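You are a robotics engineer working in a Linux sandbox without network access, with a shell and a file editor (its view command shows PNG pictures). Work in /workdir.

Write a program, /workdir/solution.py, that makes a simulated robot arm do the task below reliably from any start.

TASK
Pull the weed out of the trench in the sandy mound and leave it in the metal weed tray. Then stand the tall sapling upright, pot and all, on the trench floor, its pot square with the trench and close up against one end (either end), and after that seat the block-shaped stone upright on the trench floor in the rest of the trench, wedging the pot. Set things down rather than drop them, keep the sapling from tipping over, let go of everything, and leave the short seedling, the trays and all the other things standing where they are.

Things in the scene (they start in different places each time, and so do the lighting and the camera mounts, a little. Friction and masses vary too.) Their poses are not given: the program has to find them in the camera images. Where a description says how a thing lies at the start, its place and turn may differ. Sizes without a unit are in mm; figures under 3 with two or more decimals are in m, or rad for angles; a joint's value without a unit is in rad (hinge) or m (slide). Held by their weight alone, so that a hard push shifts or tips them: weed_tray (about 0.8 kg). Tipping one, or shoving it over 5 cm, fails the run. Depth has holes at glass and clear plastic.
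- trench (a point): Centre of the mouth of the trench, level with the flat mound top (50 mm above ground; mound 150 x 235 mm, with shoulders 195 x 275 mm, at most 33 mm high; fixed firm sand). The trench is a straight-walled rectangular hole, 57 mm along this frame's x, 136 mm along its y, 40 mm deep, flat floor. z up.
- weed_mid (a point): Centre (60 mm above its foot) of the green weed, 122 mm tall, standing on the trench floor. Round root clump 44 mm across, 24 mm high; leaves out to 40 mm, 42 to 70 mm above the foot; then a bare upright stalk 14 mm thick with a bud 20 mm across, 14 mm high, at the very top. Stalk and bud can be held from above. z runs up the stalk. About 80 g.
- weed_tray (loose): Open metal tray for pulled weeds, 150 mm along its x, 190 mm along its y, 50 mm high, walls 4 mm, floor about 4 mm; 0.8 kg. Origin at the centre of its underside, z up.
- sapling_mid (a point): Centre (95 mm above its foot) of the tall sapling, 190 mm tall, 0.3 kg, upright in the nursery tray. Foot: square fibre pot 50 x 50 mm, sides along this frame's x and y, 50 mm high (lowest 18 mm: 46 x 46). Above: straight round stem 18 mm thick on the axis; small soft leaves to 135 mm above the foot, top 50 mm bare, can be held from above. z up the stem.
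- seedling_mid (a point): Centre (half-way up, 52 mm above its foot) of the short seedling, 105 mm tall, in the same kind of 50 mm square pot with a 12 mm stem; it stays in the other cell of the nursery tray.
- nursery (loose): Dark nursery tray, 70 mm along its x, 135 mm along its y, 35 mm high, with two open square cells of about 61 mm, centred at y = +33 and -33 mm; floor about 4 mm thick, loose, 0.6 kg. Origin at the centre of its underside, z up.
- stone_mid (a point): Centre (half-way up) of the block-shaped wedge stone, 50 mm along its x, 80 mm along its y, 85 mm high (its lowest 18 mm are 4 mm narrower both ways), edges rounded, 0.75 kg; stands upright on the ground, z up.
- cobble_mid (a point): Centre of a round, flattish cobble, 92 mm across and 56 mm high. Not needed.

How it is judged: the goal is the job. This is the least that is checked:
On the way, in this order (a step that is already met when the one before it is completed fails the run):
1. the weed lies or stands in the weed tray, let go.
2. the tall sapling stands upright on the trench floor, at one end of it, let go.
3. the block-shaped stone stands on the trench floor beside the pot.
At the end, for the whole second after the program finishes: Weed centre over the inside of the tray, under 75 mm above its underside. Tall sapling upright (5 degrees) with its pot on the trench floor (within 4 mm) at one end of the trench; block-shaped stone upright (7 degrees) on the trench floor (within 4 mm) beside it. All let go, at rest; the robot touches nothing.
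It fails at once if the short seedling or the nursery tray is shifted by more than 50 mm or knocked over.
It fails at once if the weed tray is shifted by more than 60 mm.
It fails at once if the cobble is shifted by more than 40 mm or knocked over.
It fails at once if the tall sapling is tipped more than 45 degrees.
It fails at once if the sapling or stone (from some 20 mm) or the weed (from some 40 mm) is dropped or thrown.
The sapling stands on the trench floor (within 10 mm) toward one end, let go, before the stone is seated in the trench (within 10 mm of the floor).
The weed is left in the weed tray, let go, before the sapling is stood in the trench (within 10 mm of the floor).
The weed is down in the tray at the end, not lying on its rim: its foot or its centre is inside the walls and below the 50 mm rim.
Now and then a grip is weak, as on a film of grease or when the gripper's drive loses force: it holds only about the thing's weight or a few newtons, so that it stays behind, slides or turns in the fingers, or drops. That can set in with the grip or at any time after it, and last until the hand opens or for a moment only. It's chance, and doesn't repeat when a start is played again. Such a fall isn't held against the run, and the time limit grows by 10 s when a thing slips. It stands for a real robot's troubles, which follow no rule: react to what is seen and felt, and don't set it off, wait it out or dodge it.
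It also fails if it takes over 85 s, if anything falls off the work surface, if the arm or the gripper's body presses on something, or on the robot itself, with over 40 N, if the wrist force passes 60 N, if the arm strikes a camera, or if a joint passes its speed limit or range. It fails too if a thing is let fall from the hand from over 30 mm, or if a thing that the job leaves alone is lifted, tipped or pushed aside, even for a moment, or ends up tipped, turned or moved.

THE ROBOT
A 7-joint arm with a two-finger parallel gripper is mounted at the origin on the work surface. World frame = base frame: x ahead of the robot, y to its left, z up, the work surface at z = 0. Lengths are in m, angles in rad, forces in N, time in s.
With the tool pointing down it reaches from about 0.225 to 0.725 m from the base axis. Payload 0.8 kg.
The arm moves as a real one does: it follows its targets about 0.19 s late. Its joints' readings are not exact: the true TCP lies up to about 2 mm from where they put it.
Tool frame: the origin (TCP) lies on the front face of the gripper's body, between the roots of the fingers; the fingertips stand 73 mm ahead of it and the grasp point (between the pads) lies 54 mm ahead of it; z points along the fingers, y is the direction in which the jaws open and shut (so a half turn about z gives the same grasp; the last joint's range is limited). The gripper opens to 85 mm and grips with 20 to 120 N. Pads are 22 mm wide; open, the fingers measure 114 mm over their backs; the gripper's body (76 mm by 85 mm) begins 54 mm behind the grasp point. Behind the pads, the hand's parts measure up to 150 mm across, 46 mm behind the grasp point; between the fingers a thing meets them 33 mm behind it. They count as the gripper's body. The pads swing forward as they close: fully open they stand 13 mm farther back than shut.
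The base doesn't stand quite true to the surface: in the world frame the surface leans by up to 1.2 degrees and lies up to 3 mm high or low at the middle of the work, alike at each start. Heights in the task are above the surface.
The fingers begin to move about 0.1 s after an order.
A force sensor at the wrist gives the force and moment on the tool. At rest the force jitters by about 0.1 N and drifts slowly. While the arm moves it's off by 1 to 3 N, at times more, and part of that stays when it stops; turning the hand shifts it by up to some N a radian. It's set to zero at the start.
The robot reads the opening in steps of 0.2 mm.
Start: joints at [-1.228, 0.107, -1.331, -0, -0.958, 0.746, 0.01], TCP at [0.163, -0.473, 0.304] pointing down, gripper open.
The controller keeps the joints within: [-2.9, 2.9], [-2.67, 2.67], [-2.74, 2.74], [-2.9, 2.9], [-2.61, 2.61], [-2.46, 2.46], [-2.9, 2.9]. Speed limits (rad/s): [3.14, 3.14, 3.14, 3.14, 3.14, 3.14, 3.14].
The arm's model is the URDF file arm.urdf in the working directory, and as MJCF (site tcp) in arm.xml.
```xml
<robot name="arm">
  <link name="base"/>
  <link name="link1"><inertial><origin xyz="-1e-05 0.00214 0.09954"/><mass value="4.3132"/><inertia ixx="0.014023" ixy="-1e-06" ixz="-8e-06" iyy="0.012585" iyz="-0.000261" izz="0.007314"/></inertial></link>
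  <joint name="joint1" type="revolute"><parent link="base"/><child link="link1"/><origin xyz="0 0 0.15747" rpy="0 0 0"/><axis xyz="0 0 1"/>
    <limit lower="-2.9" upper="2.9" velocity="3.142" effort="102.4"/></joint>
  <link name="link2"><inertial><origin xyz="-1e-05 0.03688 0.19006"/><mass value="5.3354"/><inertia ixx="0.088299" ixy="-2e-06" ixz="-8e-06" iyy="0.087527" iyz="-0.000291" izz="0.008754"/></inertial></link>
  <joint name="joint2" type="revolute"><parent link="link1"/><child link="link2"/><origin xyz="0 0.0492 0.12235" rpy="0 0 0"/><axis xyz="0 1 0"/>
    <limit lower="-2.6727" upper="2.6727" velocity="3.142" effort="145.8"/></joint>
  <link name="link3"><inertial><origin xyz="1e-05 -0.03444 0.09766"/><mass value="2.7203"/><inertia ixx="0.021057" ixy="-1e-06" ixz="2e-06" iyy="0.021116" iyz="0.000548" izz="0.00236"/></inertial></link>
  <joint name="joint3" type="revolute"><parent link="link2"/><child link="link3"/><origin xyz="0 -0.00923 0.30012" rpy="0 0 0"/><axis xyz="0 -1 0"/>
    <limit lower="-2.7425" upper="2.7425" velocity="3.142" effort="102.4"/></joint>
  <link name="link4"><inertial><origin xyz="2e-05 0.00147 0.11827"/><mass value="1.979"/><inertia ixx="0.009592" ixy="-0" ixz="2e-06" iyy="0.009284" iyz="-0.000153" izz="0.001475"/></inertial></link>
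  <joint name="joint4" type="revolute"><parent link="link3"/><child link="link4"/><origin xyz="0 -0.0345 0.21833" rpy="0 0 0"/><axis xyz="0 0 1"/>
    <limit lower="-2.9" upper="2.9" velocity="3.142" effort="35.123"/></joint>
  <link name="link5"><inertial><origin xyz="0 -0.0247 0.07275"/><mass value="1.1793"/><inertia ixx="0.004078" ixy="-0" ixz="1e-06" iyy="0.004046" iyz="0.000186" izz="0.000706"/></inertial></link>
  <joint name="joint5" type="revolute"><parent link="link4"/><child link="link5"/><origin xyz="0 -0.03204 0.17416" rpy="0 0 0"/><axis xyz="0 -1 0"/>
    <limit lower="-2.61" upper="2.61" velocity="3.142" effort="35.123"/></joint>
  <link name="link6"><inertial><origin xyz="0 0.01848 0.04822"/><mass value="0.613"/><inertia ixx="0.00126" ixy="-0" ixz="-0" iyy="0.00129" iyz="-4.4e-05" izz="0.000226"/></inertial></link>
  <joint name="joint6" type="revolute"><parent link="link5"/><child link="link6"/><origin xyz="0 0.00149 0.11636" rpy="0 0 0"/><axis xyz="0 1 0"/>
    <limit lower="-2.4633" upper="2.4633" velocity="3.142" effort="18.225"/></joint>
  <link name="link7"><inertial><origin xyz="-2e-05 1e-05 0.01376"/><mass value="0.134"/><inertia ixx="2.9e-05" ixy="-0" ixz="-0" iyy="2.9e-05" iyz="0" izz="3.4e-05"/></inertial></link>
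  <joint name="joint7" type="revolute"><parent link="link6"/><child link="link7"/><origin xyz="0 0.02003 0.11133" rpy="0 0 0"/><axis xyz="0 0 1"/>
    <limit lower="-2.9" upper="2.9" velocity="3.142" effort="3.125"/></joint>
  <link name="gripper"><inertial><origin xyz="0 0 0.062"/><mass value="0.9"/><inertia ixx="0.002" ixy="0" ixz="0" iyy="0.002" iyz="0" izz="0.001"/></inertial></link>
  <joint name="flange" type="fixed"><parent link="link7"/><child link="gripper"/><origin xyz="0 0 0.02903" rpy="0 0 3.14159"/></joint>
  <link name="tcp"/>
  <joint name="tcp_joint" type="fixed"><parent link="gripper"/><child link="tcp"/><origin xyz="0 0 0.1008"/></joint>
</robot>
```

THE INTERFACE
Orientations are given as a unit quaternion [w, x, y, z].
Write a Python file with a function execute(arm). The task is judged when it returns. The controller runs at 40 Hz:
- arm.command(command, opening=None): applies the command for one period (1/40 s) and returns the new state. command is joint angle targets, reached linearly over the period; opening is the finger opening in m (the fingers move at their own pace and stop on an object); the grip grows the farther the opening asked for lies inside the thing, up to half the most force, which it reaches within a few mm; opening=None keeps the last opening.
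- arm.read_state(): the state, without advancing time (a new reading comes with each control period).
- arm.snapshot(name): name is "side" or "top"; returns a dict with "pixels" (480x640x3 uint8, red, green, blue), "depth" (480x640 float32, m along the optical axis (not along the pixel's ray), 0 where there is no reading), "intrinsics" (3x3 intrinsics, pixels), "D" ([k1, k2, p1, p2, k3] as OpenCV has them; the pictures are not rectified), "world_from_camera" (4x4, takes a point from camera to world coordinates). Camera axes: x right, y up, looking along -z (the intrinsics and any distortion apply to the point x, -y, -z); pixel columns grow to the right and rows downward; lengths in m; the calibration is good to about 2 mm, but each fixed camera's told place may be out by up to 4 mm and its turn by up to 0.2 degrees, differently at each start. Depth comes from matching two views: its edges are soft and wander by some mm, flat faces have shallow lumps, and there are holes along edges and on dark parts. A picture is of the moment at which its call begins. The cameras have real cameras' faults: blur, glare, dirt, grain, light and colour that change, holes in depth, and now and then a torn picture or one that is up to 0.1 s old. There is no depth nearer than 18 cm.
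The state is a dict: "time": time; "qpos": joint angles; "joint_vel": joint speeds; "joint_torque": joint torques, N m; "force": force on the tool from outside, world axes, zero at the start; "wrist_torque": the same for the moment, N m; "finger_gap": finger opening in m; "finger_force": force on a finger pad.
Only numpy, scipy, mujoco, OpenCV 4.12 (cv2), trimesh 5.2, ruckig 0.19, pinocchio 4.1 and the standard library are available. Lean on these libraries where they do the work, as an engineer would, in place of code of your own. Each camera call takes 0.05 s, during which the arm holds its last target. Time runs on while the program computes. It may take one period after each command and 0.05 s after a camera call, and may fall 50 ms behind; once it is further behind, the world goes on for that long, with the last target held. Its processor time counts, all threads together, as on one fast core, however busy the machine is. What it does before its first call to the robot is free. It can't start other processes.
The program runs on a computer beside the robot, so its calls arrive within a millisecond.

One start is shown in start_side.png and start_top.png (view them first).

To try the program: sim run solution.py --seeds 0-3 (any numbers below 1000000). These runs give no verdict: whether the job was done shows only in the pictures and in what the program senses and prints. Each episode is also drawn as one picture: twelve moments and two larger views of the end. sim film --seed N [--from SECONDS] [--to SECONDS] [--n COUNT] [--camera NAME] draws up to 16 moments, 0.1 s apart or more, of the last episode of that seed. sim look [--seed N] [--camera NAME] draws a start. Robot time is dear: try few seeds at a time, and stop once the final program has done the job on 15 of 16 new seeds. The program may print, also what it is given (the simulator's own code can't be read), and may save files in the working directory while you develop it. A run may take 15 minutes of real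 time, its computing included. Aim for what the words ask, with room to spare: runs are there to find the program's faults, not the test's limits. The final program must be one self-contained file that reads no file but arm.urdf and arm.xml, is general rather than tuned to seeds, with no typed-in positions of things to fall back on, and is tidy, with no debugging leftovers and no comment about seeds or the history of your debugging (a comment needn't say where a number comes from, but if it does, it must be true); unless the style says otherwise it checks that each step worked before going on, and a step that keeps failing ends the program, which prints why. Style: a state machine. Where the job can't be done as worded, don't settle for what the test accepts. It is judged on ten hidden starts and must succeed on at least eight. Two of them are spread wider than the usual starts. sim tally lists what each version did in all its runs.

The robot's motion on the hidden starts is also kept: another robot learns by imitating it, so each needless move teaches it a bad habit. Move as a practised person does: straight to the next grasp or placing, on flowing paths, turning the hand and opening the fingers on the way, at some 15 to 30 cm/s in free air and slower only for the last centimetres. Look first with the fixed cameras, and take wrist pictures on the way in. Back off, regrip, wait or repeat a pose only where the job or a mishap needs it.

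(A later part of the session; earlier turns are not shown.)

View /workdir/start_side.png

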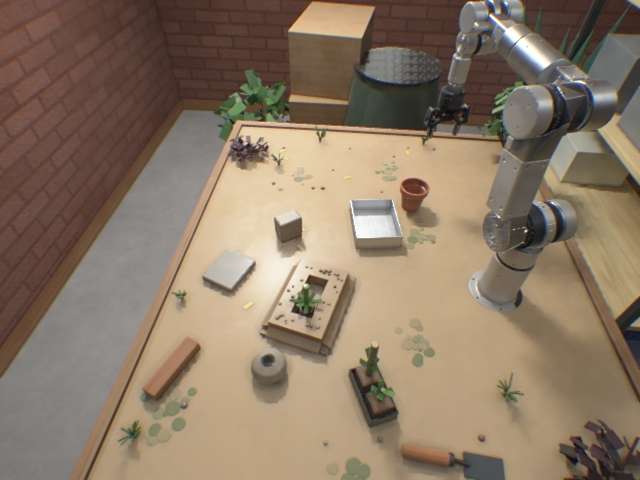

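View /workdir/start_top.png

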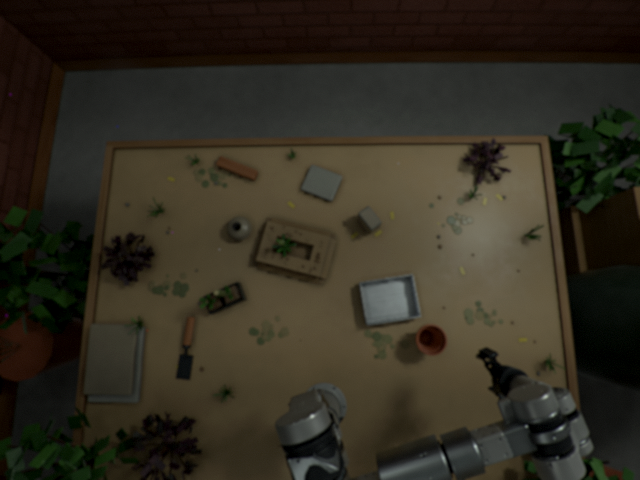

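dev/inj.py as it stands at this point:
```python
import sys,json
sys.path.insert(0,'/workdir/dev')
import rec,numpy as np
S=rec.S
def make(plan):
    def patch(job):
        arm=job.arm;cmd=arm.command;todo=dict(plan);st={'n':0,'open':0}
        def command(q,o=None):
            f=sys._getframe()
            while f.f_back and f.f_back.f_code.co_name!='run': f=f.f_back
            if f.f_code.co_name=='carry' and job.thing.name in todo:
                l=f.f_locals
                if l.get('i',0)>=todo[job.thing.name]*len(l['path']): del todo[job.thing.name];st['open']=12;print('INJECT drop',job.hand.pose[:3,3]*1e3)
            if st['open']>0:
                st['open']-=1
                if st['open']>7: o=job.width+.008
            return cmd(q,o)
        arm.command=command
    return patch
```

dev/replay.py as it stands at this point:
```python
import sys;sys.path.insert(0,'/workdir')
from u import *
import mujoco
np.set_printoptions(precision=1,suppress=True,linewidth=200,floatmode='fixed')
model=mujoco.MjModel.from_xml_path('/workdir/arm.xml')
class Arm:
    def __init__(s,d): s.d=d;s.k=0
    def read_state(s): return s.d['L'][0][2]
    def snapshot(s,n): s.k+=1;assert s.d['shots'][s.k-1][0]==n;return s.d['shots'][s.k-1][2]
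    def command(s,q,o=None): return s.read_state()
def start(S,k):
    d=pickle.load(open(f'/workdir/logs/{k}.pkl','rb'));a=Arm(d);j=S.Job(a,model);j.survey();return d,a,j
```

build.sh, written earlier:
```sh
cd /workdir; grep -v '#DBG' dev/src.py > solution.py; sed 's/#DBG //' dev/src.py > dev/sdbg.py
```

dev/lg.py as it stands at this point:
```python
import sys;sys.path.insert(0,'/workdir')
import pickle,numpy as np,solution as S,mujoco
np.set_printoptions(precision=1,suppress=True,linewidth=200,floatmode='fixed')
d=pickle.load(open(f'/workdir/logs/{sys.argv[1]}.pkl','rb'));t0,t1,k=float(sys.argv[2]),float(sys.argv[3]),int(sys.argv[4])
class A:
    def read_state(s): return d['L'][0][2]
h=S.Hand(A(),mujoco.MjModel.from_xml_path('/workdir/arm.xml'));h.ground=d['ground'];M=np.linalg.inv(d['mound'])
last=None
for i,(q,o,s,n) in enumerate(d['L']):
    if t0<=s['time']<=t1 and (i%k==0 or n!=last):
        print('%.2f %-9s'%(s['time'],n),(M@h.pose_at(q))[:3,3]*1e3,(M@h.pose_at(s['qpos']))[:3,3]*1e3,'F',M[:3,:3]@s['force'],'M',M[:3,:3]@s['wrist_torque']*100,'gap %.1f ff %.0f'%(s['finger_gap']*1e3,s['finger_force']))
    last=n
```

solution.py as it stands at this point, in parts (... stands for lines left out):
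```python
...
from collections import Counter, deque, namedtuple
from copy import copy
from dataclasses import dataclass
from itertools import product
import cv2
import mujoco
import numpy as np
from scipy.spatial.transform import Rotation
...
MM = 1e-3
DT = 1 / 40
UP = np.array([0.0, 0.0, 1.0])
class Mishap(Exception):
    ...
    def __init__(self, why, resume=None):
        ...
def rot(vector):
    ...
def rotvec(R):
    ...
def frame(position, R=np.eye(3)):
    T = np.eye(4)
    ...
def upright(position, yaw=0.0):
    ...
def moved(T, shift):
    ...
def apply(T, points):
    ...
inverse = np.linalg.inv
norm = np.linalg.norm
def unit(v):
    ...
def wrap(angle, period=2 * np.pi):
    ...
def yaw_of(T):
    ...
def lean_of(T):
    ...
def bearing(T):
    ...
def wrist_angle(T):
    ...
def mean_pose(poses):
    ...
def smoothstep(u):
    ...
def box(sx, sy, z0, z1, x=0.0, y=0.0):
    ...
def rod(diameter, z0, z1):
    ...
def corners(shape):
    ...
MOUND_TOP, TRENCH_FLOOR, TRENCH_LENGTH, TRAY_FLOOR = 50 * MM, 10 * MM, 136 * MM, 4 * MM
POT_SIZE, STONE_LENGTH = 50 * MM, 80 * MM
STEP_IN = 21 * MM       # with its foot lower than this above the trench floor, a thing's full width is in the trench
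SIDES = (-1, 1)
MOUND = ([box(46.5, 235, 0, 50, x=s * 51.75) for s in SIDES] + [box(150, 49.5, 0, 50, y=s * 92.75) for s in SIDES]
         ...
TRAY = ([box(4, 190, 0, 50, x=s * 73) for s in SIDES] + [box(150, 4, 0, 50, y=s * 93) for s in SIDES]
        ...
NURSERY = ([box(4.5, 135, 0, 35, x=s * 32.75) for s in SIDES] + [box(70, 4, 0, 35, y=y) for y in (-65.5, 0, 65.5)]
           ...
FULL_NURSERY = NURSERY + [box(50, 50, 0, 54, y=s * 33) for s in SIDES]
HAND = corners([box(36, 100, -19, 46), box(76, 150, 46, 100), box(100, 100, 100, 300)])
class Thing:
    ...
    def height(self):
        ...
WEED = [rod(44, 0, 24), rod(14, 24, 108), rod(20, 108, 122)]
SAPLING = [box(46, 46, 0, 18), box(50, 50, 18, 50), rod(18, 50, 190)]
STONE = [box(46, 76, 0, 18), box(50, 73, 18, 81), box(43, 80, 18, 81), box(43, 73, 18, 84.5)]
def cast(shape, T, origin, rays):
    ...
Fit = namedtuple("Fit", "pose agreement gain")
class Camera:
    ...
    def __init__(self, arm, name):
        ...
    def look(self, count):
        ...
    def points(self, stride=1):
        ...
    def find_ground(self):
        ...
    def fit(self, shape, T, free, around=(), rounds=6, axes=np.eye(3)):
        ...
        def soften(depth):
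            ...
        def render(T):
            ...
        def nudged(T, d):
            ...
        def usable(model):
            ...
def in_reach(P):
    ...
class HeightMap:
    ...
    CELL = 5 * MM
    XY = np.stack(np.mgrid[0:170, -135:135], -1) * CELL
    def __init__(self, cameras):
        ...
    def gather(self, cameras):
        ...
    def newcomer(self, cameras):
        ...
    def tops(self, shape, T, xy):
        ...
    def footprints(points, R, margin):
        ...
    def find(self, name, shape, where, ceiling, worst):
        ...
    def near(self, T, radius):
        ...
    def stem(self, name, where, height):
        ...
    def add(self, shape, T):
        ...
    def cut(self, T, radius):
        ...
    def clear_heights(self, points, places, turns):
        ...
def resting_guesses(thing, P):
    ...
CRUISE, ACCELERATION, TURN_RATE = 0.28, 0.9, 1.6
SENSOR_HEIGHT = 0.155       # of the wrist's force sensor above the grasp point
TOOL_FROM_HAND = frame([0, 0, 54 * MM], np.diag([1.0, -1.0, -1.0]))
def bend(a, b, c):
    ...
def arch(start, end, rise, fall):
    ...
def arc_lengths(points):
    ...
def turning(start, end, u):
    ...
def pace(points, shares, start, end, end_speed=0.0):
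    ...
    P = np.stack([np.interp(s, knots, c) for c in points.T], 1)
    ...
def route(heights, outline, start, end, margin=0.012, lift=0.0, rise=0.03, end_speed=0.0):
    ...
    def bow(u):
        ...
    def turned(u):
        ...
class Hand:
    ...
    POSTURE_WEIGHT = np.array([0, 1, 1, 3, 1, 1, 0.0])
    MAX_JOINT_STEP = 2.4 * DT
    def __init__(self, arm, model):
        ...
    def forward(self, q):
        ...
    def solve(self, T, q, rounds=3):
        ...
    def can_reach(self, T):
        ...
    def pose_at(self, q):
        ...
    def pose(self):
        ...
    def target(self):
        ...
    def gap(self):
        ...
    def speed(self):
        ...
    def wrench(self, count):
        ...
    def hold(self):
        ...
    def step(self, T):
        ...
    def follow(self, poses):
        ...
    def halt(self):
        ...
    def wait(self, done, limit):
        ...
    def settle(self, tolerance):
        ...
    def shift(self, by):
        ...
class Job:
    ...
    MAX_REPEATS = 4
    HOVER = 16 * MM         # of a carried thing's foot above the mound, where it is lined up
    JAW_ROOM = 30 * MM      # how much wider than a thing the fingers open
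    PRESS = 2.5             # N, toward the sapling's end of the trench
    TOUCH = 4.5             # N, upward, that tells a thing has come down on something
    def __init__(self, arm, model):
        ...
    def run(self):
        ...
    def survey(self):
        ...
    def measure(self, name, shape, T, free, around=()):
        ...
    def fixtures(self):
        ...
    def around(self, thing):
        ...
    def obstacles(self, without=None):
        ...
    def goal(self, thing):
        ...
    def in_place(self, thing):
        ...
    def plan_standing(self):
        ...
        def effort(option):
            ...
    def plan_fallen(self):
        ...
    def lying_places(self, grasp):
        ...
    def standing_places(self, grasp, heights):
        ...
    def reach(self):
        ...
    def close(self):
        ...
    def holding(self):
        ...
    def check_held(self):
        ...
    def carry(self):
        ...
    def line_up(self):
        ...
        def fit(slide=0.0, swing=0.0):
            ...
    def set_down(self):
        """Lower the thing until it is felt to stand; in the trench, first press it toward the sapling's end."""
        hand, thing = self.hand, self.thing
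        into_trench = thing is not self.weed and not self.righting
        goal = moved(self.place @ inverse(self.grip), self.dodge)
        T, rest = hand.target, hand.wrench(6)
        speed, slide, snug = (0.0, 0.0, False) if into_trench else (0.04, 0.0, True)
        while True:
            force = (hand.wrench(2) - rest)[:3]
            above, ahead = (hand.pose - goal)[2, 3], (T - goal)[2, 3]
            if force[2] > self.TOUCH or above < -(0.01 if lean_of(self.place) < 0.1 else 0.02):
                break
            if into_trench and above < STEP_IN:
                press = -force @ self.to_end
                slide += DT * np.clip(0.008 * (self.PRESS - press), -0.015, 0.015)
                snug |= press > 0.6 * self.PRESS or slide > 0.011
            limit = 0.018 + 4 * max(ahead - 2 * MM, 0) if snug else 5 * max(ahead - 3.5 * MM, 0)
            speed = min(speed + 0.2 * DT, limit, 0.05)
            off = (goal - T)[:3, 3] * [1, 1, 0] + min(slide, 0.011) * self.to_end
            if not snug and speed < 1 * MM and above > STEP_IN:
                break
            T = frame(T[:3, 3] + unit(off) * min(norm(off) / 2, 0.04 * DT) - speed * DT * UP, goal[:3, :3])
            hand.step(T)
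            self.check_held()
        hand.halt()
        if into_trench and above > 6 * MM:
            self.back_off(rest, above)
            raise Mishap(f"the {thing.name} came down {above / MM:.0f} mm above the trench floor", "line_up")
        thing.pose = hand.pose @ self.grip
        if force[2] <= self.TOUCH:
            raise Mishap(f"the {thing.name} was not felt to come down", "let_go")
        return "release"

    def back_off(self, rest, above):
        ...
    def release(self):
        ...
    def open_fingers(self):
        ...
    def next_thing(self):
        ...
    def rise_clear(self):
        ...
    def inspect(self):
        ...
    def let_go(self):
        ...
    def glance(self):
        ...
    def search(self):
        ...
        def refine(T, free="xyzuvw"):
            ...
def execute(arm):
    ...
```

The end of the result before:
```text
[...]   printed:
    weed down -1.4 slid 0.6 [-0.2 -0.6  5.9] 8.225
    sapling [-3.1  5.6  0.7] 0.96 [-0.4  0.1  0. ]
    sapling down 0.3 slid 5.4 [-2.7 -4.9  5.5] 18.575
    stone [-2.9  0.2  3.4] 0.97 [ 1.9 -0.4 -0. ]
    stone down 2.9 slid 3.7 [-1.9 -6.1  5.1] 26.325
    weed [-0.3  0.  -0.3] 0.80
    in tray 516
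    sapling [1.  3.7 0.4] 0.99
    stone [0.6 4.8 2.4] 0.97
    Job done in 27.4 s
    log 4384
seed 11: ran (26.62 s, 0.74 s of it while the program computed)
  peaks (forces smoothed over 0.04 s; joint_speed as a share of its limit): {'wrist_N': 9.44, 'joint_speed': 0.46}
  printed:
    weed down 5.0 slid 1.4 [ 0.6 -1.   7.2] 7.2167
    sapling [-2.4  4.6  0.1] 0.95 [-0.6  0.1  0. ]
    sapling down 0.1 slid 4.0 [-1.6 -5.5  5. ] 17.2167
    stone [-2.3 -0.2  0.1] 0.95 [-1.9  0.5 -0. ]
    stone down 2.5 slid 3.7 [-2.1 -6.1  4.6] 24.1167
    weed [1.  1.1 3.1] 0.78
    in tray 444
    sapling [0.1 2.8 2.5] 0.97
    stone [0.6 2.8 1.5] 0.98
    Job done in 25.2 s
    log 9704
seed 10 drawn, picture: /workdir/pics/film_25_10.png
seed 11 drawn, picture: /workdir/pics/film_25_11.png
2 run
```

```bash
cd /workdir; python - <<'E'
s=open('dev/src.py').read()
s=s.replace('''                snug |= press > 0.6 * self.PRESS or slide > 0.011
''','''                if not snug and (press > 0.6 * self.PRESS or slide > 0.011):
                    snug, slide = True, (hand.pose - goal)[:3, 3] @ self.to_end + 1 * MM
''')
open('dev/src.py','w').write(s)
E
sh dev/build.sh
mk(){ printf "import sys\nsys.path.insert(0,'/workdir/dev')\nimport inj,rec\ndef execute(arm): rec.execute(arm,inj.make($2))\n" > dev/$1.py; }
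mk iA "dict(weed=.5,sapling=.03,stone=.03)"; mk iB "dict(sapling=.6)"; mk iC "dict(stone=.6)"
sim run dev/iA.py --seeds 0-1; sim run dev/iB.py --seeds 2-3;  sim run dev/iC.py --seeds 4-5
```

```text
seed 0: stopped at 32.98 s: the program stopped with an error, or used up its computing time (32.98 s, 2.73 s of it while the program computed)
  peaks (forces smoothed over 0.04 s; joint_speed as a share of its limit): {'wrist_N': 51.81, 'joint_speed': 0.41}
  printed:
    Traceback (most recent call last):
      File "/workdir/dev/iA.py", line 4, in execute
        def execute(arm): rec.execute(arm,inj.make(dict(weed=.5,sapling=.03,stone=.03)))
                          ~~~~~~~~~~~^^^^^^^^^^^^^^^^^^^^^^^^^^^^^^^^^^^^^^^^^^^^^^^^^^^
      File "/workdir/dev/rec.py", line 21, in execute
        pickle.dump(dict(L=r.L,shots=r.shots,ground=job.hand.ground,mound=job.mound),open(f'/workdir/logs/{k}.pkl','wb'))
        ~~~~~~~~~~~^^^^^^^^^^^^^^^^^^^^^^^^^^^^^^^^^^^^^^^^^^^^^^^^^^^^^^^^^^^^^^^^^^^^^^^^^^^^^^^^^^^^^^^^^^^^^^^^^^^^^^
    OSError: [Errno 27] File too large
    INJECT drop [ 477.1 -189.5  194.2]
    5.9 s, carry: the grip slackened; carrying the weed higher
    6.2 s, carry: the weed slipped out
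    glance [  1.2 -27.4 -26.6] 0.08 -133 [-1.2  1.6 -0.1]
    found 543 [ 456.7 -246.7   22.4] lean 90 yaw -92 0.94 310 8.5333
    11.2 s, reach: the hand bumped into something on its way to the weed
    glance [1.7 0.8 1.1] 0.95 140 [ 1.9 42.5  0.1]
    found 530 [ 456.2 -246.2   23.5] lean 91 yaw -93 0.93 301 13.9917
    16.6 s, reach: the hand bumped into something on its way to the weed
    glance [ 1.6 -0.2 -0.2] 0.95 140 [ 0.5 18.   0.1]
    found 528 [ 456.5 -246.4   23.7] lean 91 yaw -92 0.94 311 19.4583
    22.1 s, reach: the hand bumped into something on its way to the weed
    glance [ 2.2  0.1 -0.6] 0.96 142 [ -3.4 -29.2  -0.9]
    found 558 [ 455.9 -246.6   23.9] lean 91 yaw -92 0.92 318 24.9
    27.5 s, reach: the hand bumped into something on its way to the weed
    glance [ 1.2  0.  -0.9] 0.94 143 [-0.4 29.6  0.3]
    found 542 [ 455.7 -246.5   22.5] lean 90 yaw -91 0.91 314 30.3333
    33.0 s, reach: the hand bumped into something on its way to the weed
    Giving up: the hand bumped into something on its way to the weed
    log 3632
seed 1: ran (34.33 s, 1.68 s of it while the program computed)
  peaks (forces smoothed over 0.04 s; joint_speed as a share of its limit): {'wrist_N': 10.18, 'joint_speed': 0.61}
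  printed:
    INJECT drop [508.9  80.3 198.7]
    5.8 s, carry: the grip slackened; carrying the weed higher
    6.0 s, carry: the weed slipped out
    glance [0. 0. 0.] 0.00 0 [0. 0. 0.]
    found 689 [485.  143.9  20.9] lean 90 yaw -150 0.94 468 8.5083
    weed down -4.8 slid 0.2 [-1.2 -0.9  7. ] 14.7083
    INJECT drop [ 347.9 -365.5  169.8]
    19.4 s, carry: the grip slackened; carrying the sapling higher
    sapling [-2.9 -4.9 -4.6] 0.98 [-1.  -0.2  0. ]
    sapling down 0.8 slid 4.8 [-0.1 -2.6  6.1] 24.2833
    INJECT drop [ 568.7 -284.5   67.3]
    27.4 s, carry: the grip slackened; carrying the stone higher
    stone [-4.1 -3.9 -0.6] 0.98 [ 0.7  0.2 -0. ]
    stone down 2.4 slid 4.8 [-0.2 -3.1  4.8] 31.775
    weed [ 2.8 64.6 21.5] 0.92
    in tray 803
    sapling [ 1.6  3.8 -1.3] 0.94
    stone [1.6 4.3 2.6] 0.92
    Job done in 32.8 s
    log 9991
seed 0 drawn, picture: /workdir/pics/film_27_0.png
seed 1 drawn, picture: /workdir/pics/film_27_1.png
2 run
seed 2: ran (35.91 s, 1.18 s of it while the program computed)
  peaks (forces smoothed over 0.04 s; joint_speed as a share of its limit): {'wrist_N': 9.71, 'joint_speed': 0.62}
  printed:
    weed down 0.5 slid -0.4 [0.  0.7 5.9] 8.5167
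    INJECT drop [524.2 175.6 346.1]
    14.4 s, carry: the grip slackened; carrying the sapling higher
    14.6 s, carry: the sapling slipped out
    glance [ -3.1 -22.3 -35.8] 0.06 -446 [ 5.  -1.3 -3.5]
    found 734 [549.3 152.3   1. ] lean 0 yaw 27 0.93 612 17.2667
    sapling [ 0.3  2.3 -0.4] 0.96 [ 0.4 -0.1  0. ]
    sapling down 1.0 slid 6.4 [-1.8 -3.7  5. ] 25.4083
    stone [-0.8  6.2  2.3] 0.91 [-1.   0.2 -0. ]
    stone down 2.3 slid 5.0 [-2.5 -3.1  4.5] 33.3833
    weed [0.2 2.4 2.8] 0.88
    in tray 209
    sapling [-0.4  3.2  0.8] 0.99
    stone [1.9 6.4 1.6] 0.96
    Job done in 34.5 s
    log 4546
seed 3: ran (34.83 s, 1.21 s of it while the program computed)
  peaks (forces smoothed over 0.04 s; joint_speed as a share of its limit): {'wrist_N': 11.26, 'joint_speed': 0.66}
  printed:
    weed down -1.2 slid 0.9 [-0.9  0.7  5.3] 7.925
    INJECT drop [569.3  56.9 262.8]
    13.7 s, carry: the grip slackened; carrying the sapling higher
    13.9 s, carry: the sapling slipped out
    glance [  3.3 -24.6 -36. ] 0.06 -473 [2.1 0.7 5.9]
    found 626 [552.5  10.9  52.4] lean 0 yaw -66 0.93 538 16.75
    sapling [-0.6  0.2 -2.2] 0.91 [-0.   0.2  0. ]
    sapling down -0.1 slid 3.4 [-1.2  3.3  5.3] 23.9417
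    stone [-1.   0.5  2.9] 0.98 [-1. -0. -0.]
    stone down 1.5 slid 3.5 [-0.8  2.9  6.5] 32.2917
    weed [-3.6 -0.5 -0.7] 0.86
    in tray 221
    sapling [-0.8 -1.9 -2.1] 0.99
    stone [-0.2 -2.2  0.6] 0.99
    Job done in 33.4 s
    log 0978
seed 2 drawn, picture: /workdir/pics/film_29_2.png
seed 3 drawn, picture: /workdir/pics/film_29_3.png
2 run
seed 4: ran (47.18 s, 2.58 s of it while the program computed)
  peaks (forces smoothed over 0.04 s; joint_speed as a share of its limit): {'wrist_N': 8.87, 'joint_speed': 0.59}
  printed:
    weed down -0.6 slid 0.1 [-0.1 -0.7  5. ] 7.725
    sapling [-1.2 -3.7  1.5] 0.92 [-0.4 -1.5  0. ]
    sapling down 0.8 slid 3.8 [-1.6 -3.5  5.2] 19.175
    INJECT drop [ 608.9 -114.4  153.4]
    23.9 s, carry: the grip slackened; carrying the stone higher
    24.2 s, carry: the stone slipped out
    glance [  9.   -1.4 -15.8] 0.14 -30 [29.4  2.1 -0.5]
    found 844 [ 581.7 -101.3   40.5] lean 89 yaw -64 0.99 833 27.075
    stone down 10.9 slid 0.8 [-2.1  1.2  5.4] 33.4
    glance [-6.8  0.4 -8.4] 0.95 451 [1.1 1.5 0. ]
    found 902 [ 580.7 -134.8    2.3] lean 0 yaw 79 0.99 839 36.7
    stone [-2.9 -2.7 -0.6] 0.97 [ 1.4 -0.3  0. ]
    stone down 1.6 slid 4.2 [-1.3 -4.5  4.7] 44.675
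    weed [ 0.9 -2.2  0.8] 0.80
    in tray 537
    sapling [1.  3.7 1.3] 0.95
    stone [0.4 3.8 1.9] 0.97
    Job done in 45.7 s
    log 6596
seed 5: ran (44.48 s, 2.42 s of it while the program computed)
  peaks (forces smoothed over 0.04 s; joint_speed as a share of its limit): {'wrist_N': 10.1, 'joint_speed': 0.6}
  printed:
    weed down 0.2 slid -0.5 [-0.2  0.7  4.8] 8.1917
    sapling [-1.6 -2.8  0.9] 0.97 [-0.9  0.1  0. ]
    sapling down 1.2 slid 3.6 [-1.4 -3.6  5.8] 16.9667
    INJECT drop [574.2 -84.2 155.4]
    21.9 s, carry: the grip slackened; carrying the stone higher
    22.1 s, carry: the stone slipped out
    glance [  7.9 -13.  -26.1] 0.12 -34 [12.2  4.5 -0.1]
    found 799 [549.5 -54.2  39.1] lean 89 yaw -43 1.00 822 25.0167
    stone down 9.0 slid 0.5 [-6.2  1.1  7. ] 31.1417
    glance [-4.3 -2.4 -8.4] 0.97 451 [-2.4 -0.6 -0. ]
    found 933 [550.3 -88.8   0.8] lean 0 yaw 81 0.99 880 34.3417
    stone [-0.7 -3.1  1.3] 0.91 [-1.3  0.2 -0. ]
    stone down 2.3 slid 1.9 [-0.5 -3.7  4.7] 41.9
    weed [-0.2 -2.6  3.1] 0.89
    in tray 239
    sapling [0.8 2.8 0.3] 0.94
    stone [0.8 3.7 2.2] 0.94
    Job done in 43.0 s
    log 1277
seed 4 drawn, picture: /workdir/pics/film_31_4.png
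seed 5 drawn, picture: /workdir/pics/film_31_5.png
2 run
```

```bash
cd /workdir; sim film --seed 0 --from 8 --to 11.3 --n 4; cat > dev/t7.py <<'E'
from replay import *
import sdbg as S, fake
ims=[]
for i in range(12):
    j=S.Job(fake.Arm(load(i)),model);j.survey();o=[]
    im=cv2.resize(col(j.heights.z,0,.2),None,fx=2.2,fy=2.2,interpolation=0)
    for th in j.things:
        j.thing=th;n=len(j.arm.Q);j.reach();z1=max(j.hand.pose_at(q)[2,3] for q in j.arm.Q[n:]);m=len(j.arm.Q)
        j.grip=S.inverse(j.hand.pose)@th.pose;j.arm.st['finger_force']=60;j.arm.st['finger_gap']=j.width;j.carry()
        P=np.array([(j.hand.pose_at(q)@j.grip)[:3,3] for q in j.arm.Q[m:]]);o.append('%s reach z%.0f %.1fs, foot z%.0f %.1fs'%(th.name,z1*1e3,(m-n)/40,P[:,2].max()*1e3,len(P)/40))
        for p in P[::3]: cv2.circle(im,(int((p[1]+.675)/.005*2.2),int(p[0]/.005*2.2)),1,(255,255,255))
        th.pose=j.place;j.hand.q=j.hand.solve(j.place@S.inverse(j.grip),j.hand.q,20);j.hand.hold()
    print(i,' | '.join(o));ims.append(im)
cv2.imwrite('dev/o.png',np.vstack([np.hstack(ims[i:i+3]) for i in range(0,12,3)]))
E
python dev/t7.py; ls -t pics | head -2
```

View /workdir/dev/o.png

View /workdir/pics/film_27_0.png

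```text
picture: /workdir/pics/part_0_0.png
0 weed reach z237 2.9s, foot z91 2.8s | sapling reach z249 3.8s, foot z215 3.2s | stone reach z246 2.2s, foot z97 1.7s
1 weed reach z241 2.7s, foot z94 2.8s | sapling reach z250 4.0s, foot z95 3.7s | stone reach z246 2.6s, foot z94 1.8s
2 weed reach z235 3.5s, foot z108 2.9s | sapling reach z248 3.3s, foot z216 3.2s | stone reach z247 2.4s, foot z96 1.7s
3 weed reach z244 3.4s, foot z91 2.2s | sapling reach z250 4.0s, foot z137 4.5s | stone reach z249 2.8s, foot z98 2.0s
4 weed reach z233 2.9s, foot z101 2.7s | sapling reach z249 3.6s, foot z99 2.3s | stone reach z250 3.0s, foot z99 2.9s
5 weed reach z260 3.0s, foot z101 2.5s | sapling reach z249 3.6s, foot z147 2.7s | stone reach z248 2.6s, foot z103 3.0s
6 weed reach z235 2.8s, foot z90 2.6s | sapling reach z249 3.8s, foot z186 3.8s | stone reach z246 2.4s, foot z99 1.7s
7 weed reach z242 3.4s, foot z101 2.8s | sapling reach z249 3.4s, foot z96 2.4s | stone reach z249 2.9s, foot z105 2.2s
8 weed reach z235 3.0s, foot z101 2.8s | sapling reach z249 3.7s, foot z176 3.3s | stone reach z249 3.0s, foot z98 2.5s
9 weed reach z240 3.5s, foot z102 2.5s | sapling reach z249 3.6s, foot z177 3.6s | stone reach z249 2.9s, foot z98 2.0s
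10 weed reach z250 3.1s, foot z90 2.1s | sapling reach z249 3.6s, foot z133 3.5s | stone reach z247 2.4s, foot z96 1.7s
11 weed reach z242 3.4s, foot z100 2.7s | sapling reach z247 3.0s, foot z102 3.1s | stone reach z247 2.4s, foot z96 1.7s
part_0_0.png
film_31_5.png
```

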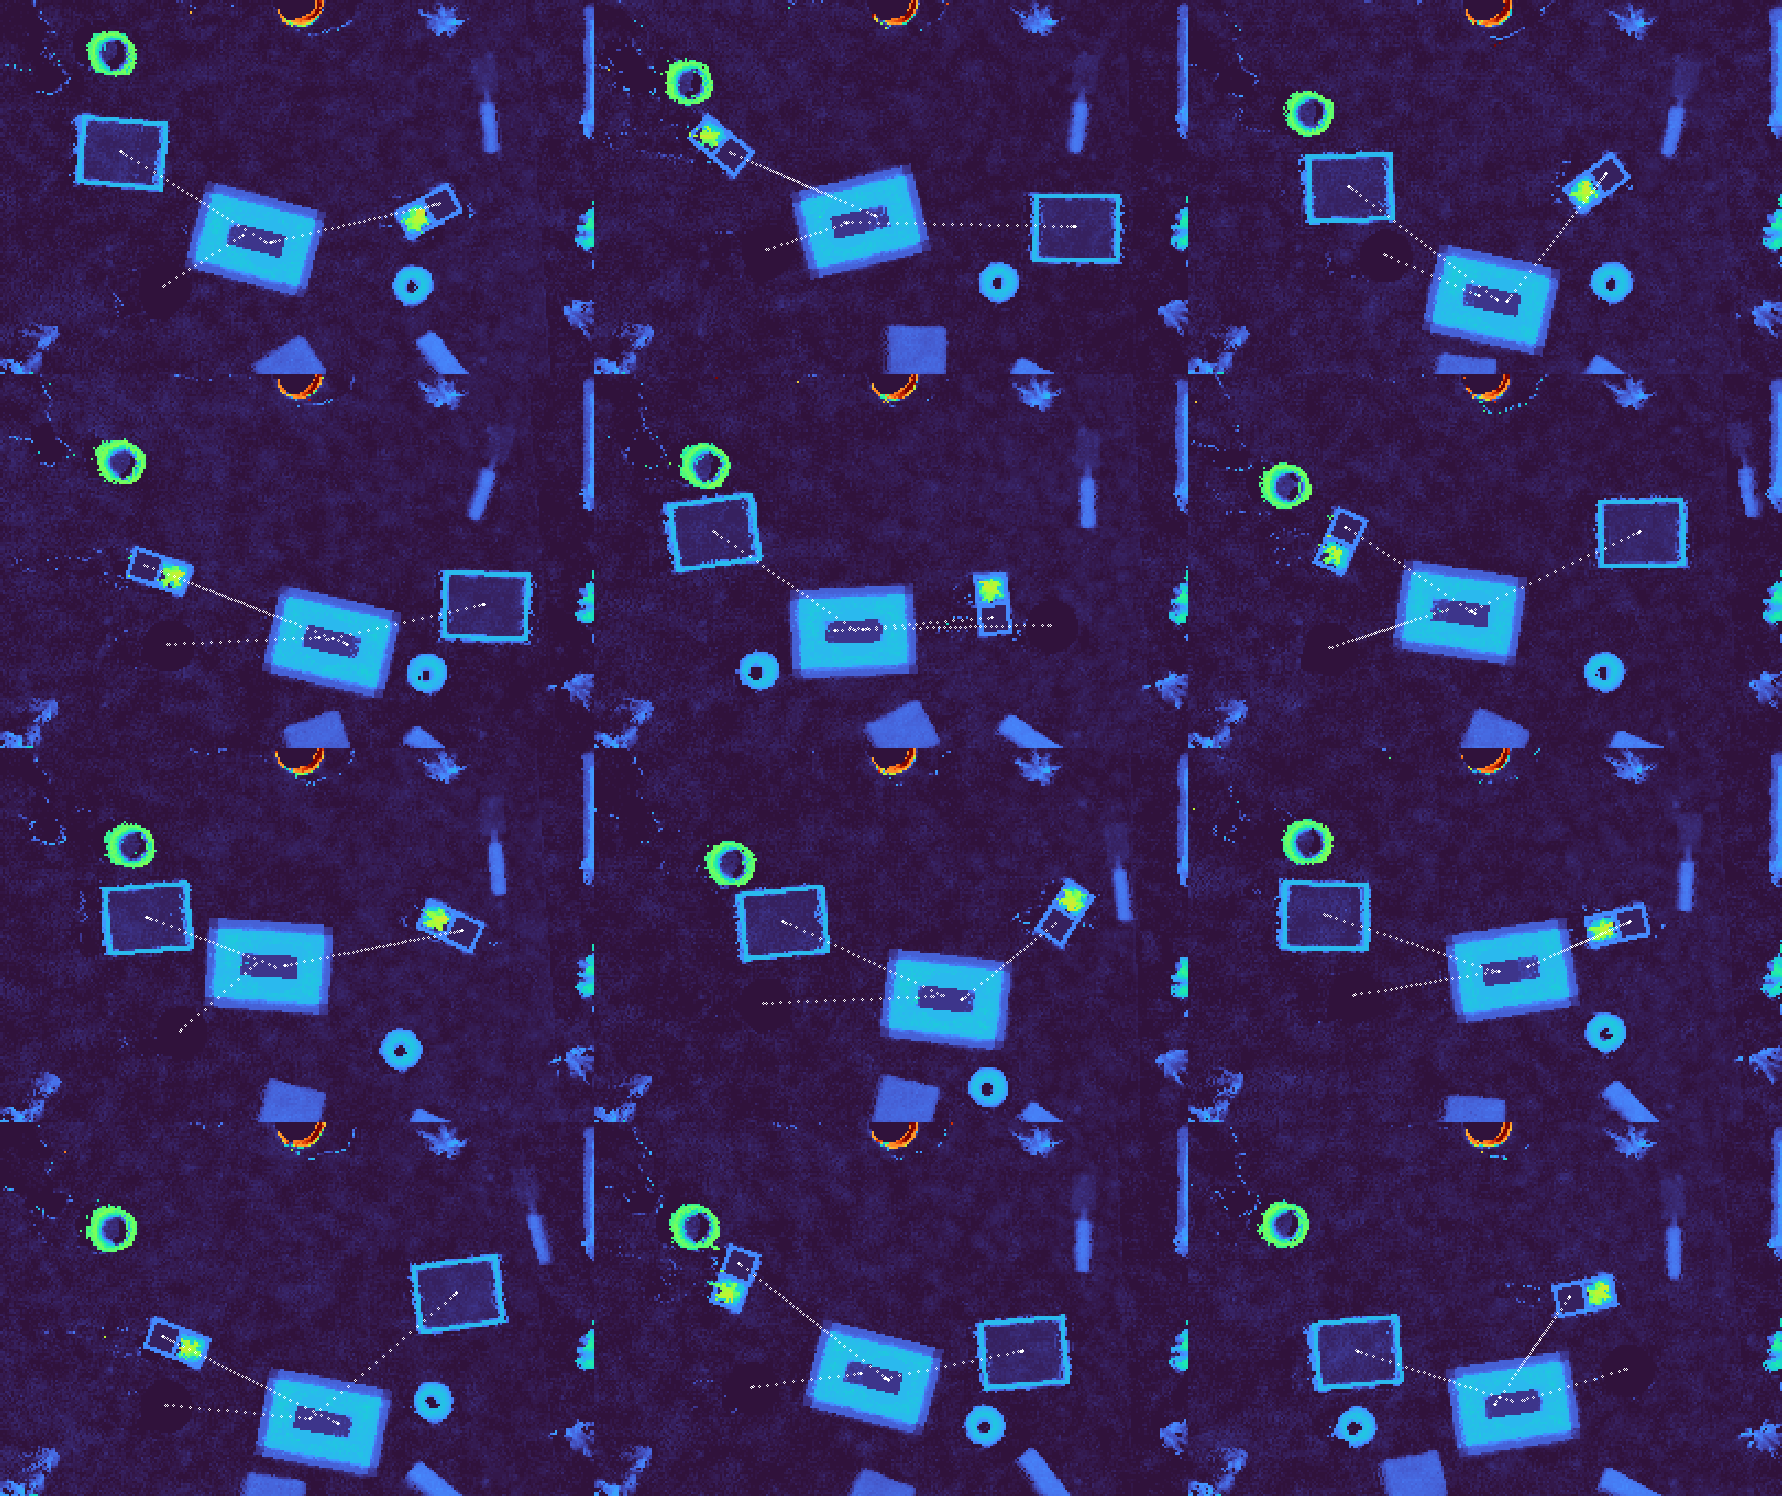

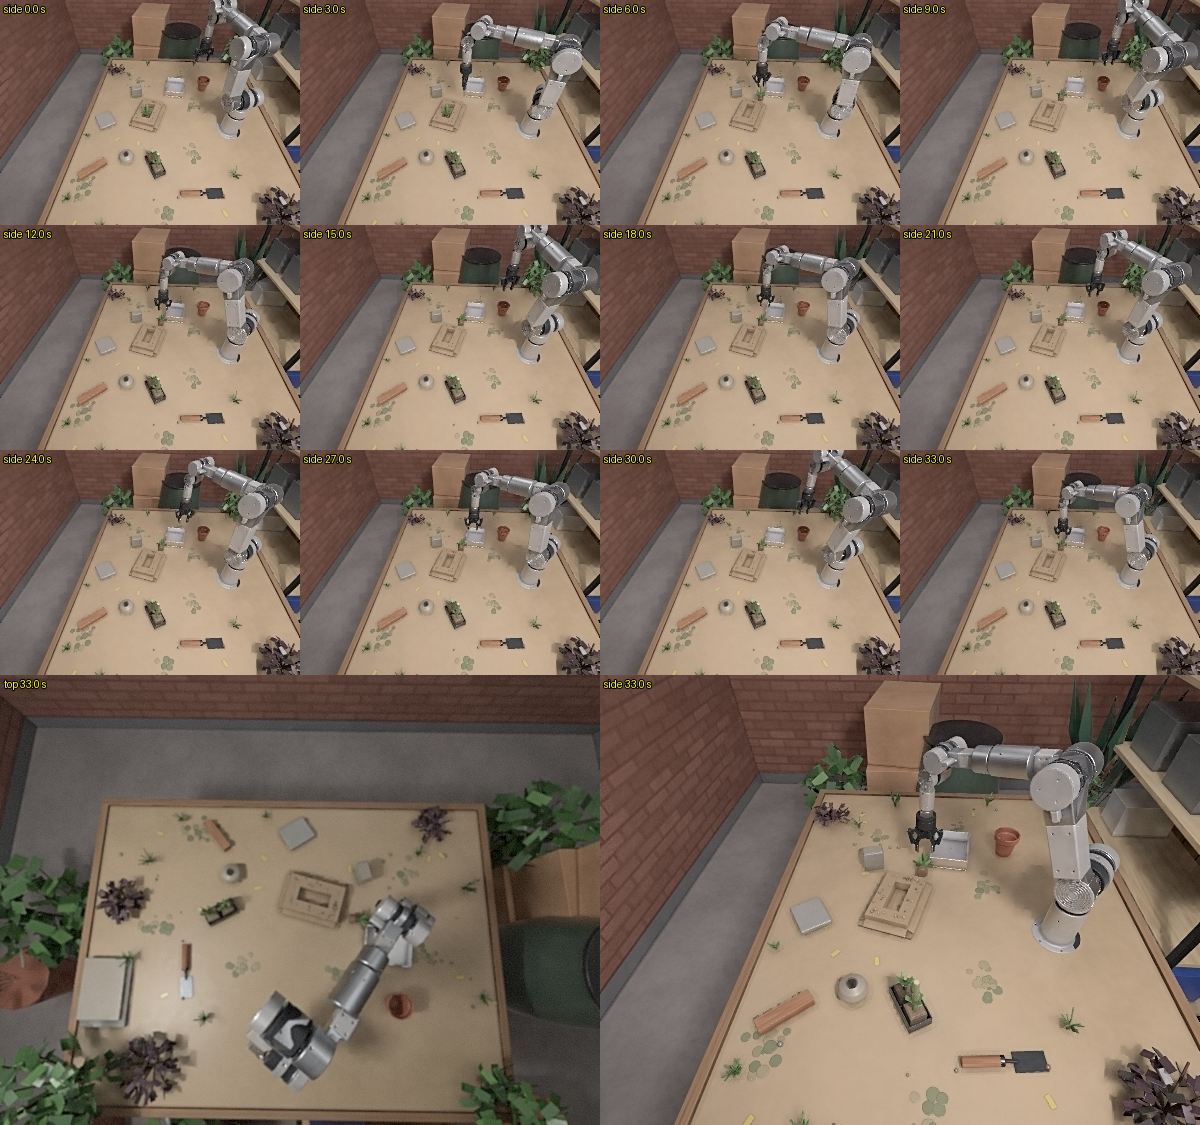

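```bash
cd /workdir; cat > dev/t8.py <<'E'
from replay import *
import sdbg as S, fake
im=np.full((1200,1600,3),255,np.uint8)
for r,i in enumerate((0,1,3,5,8,9)):
    j=S.Job(fake.Arm(load(i)),model);j.survey()
    for th in j.things:
        j.thing=th;j.reach()
        j.grip=S.inverse(j.hand.pose)@th.pose;j.arm.st['finger_force']=60;j.arm.st['finger_gap']=j.width;j.carry()
        th.pose=j.place;j.hand.q=j.hand.solve(j.place@S.inverse(j.grip),j.hand.q,20);j.hand.hold()
    T=[j.hand.pose_at(q) for q in j.arm.Q];P=np.array([t[:3,3] for t in T]);v=np.minimum(np.linalg.norm(np.diff(P,axis=0),axis=1)*40,.35);w=np.array([S.wrist_angle(t) for t in T])
    for y,c in((v*500,(0,0,255)),(P[:,2]*500,(255,0,0)),(w*30+90,(0,150,0))):
        cv2.polylines(im,[np.c_[np.arange(len(y))*2,r*200+195-y].astype(np.int32)],False,c)
cv2.imwrite('dev/o.png',im)
E
python dev/t8.py
```

View /workdir/dev/o.png

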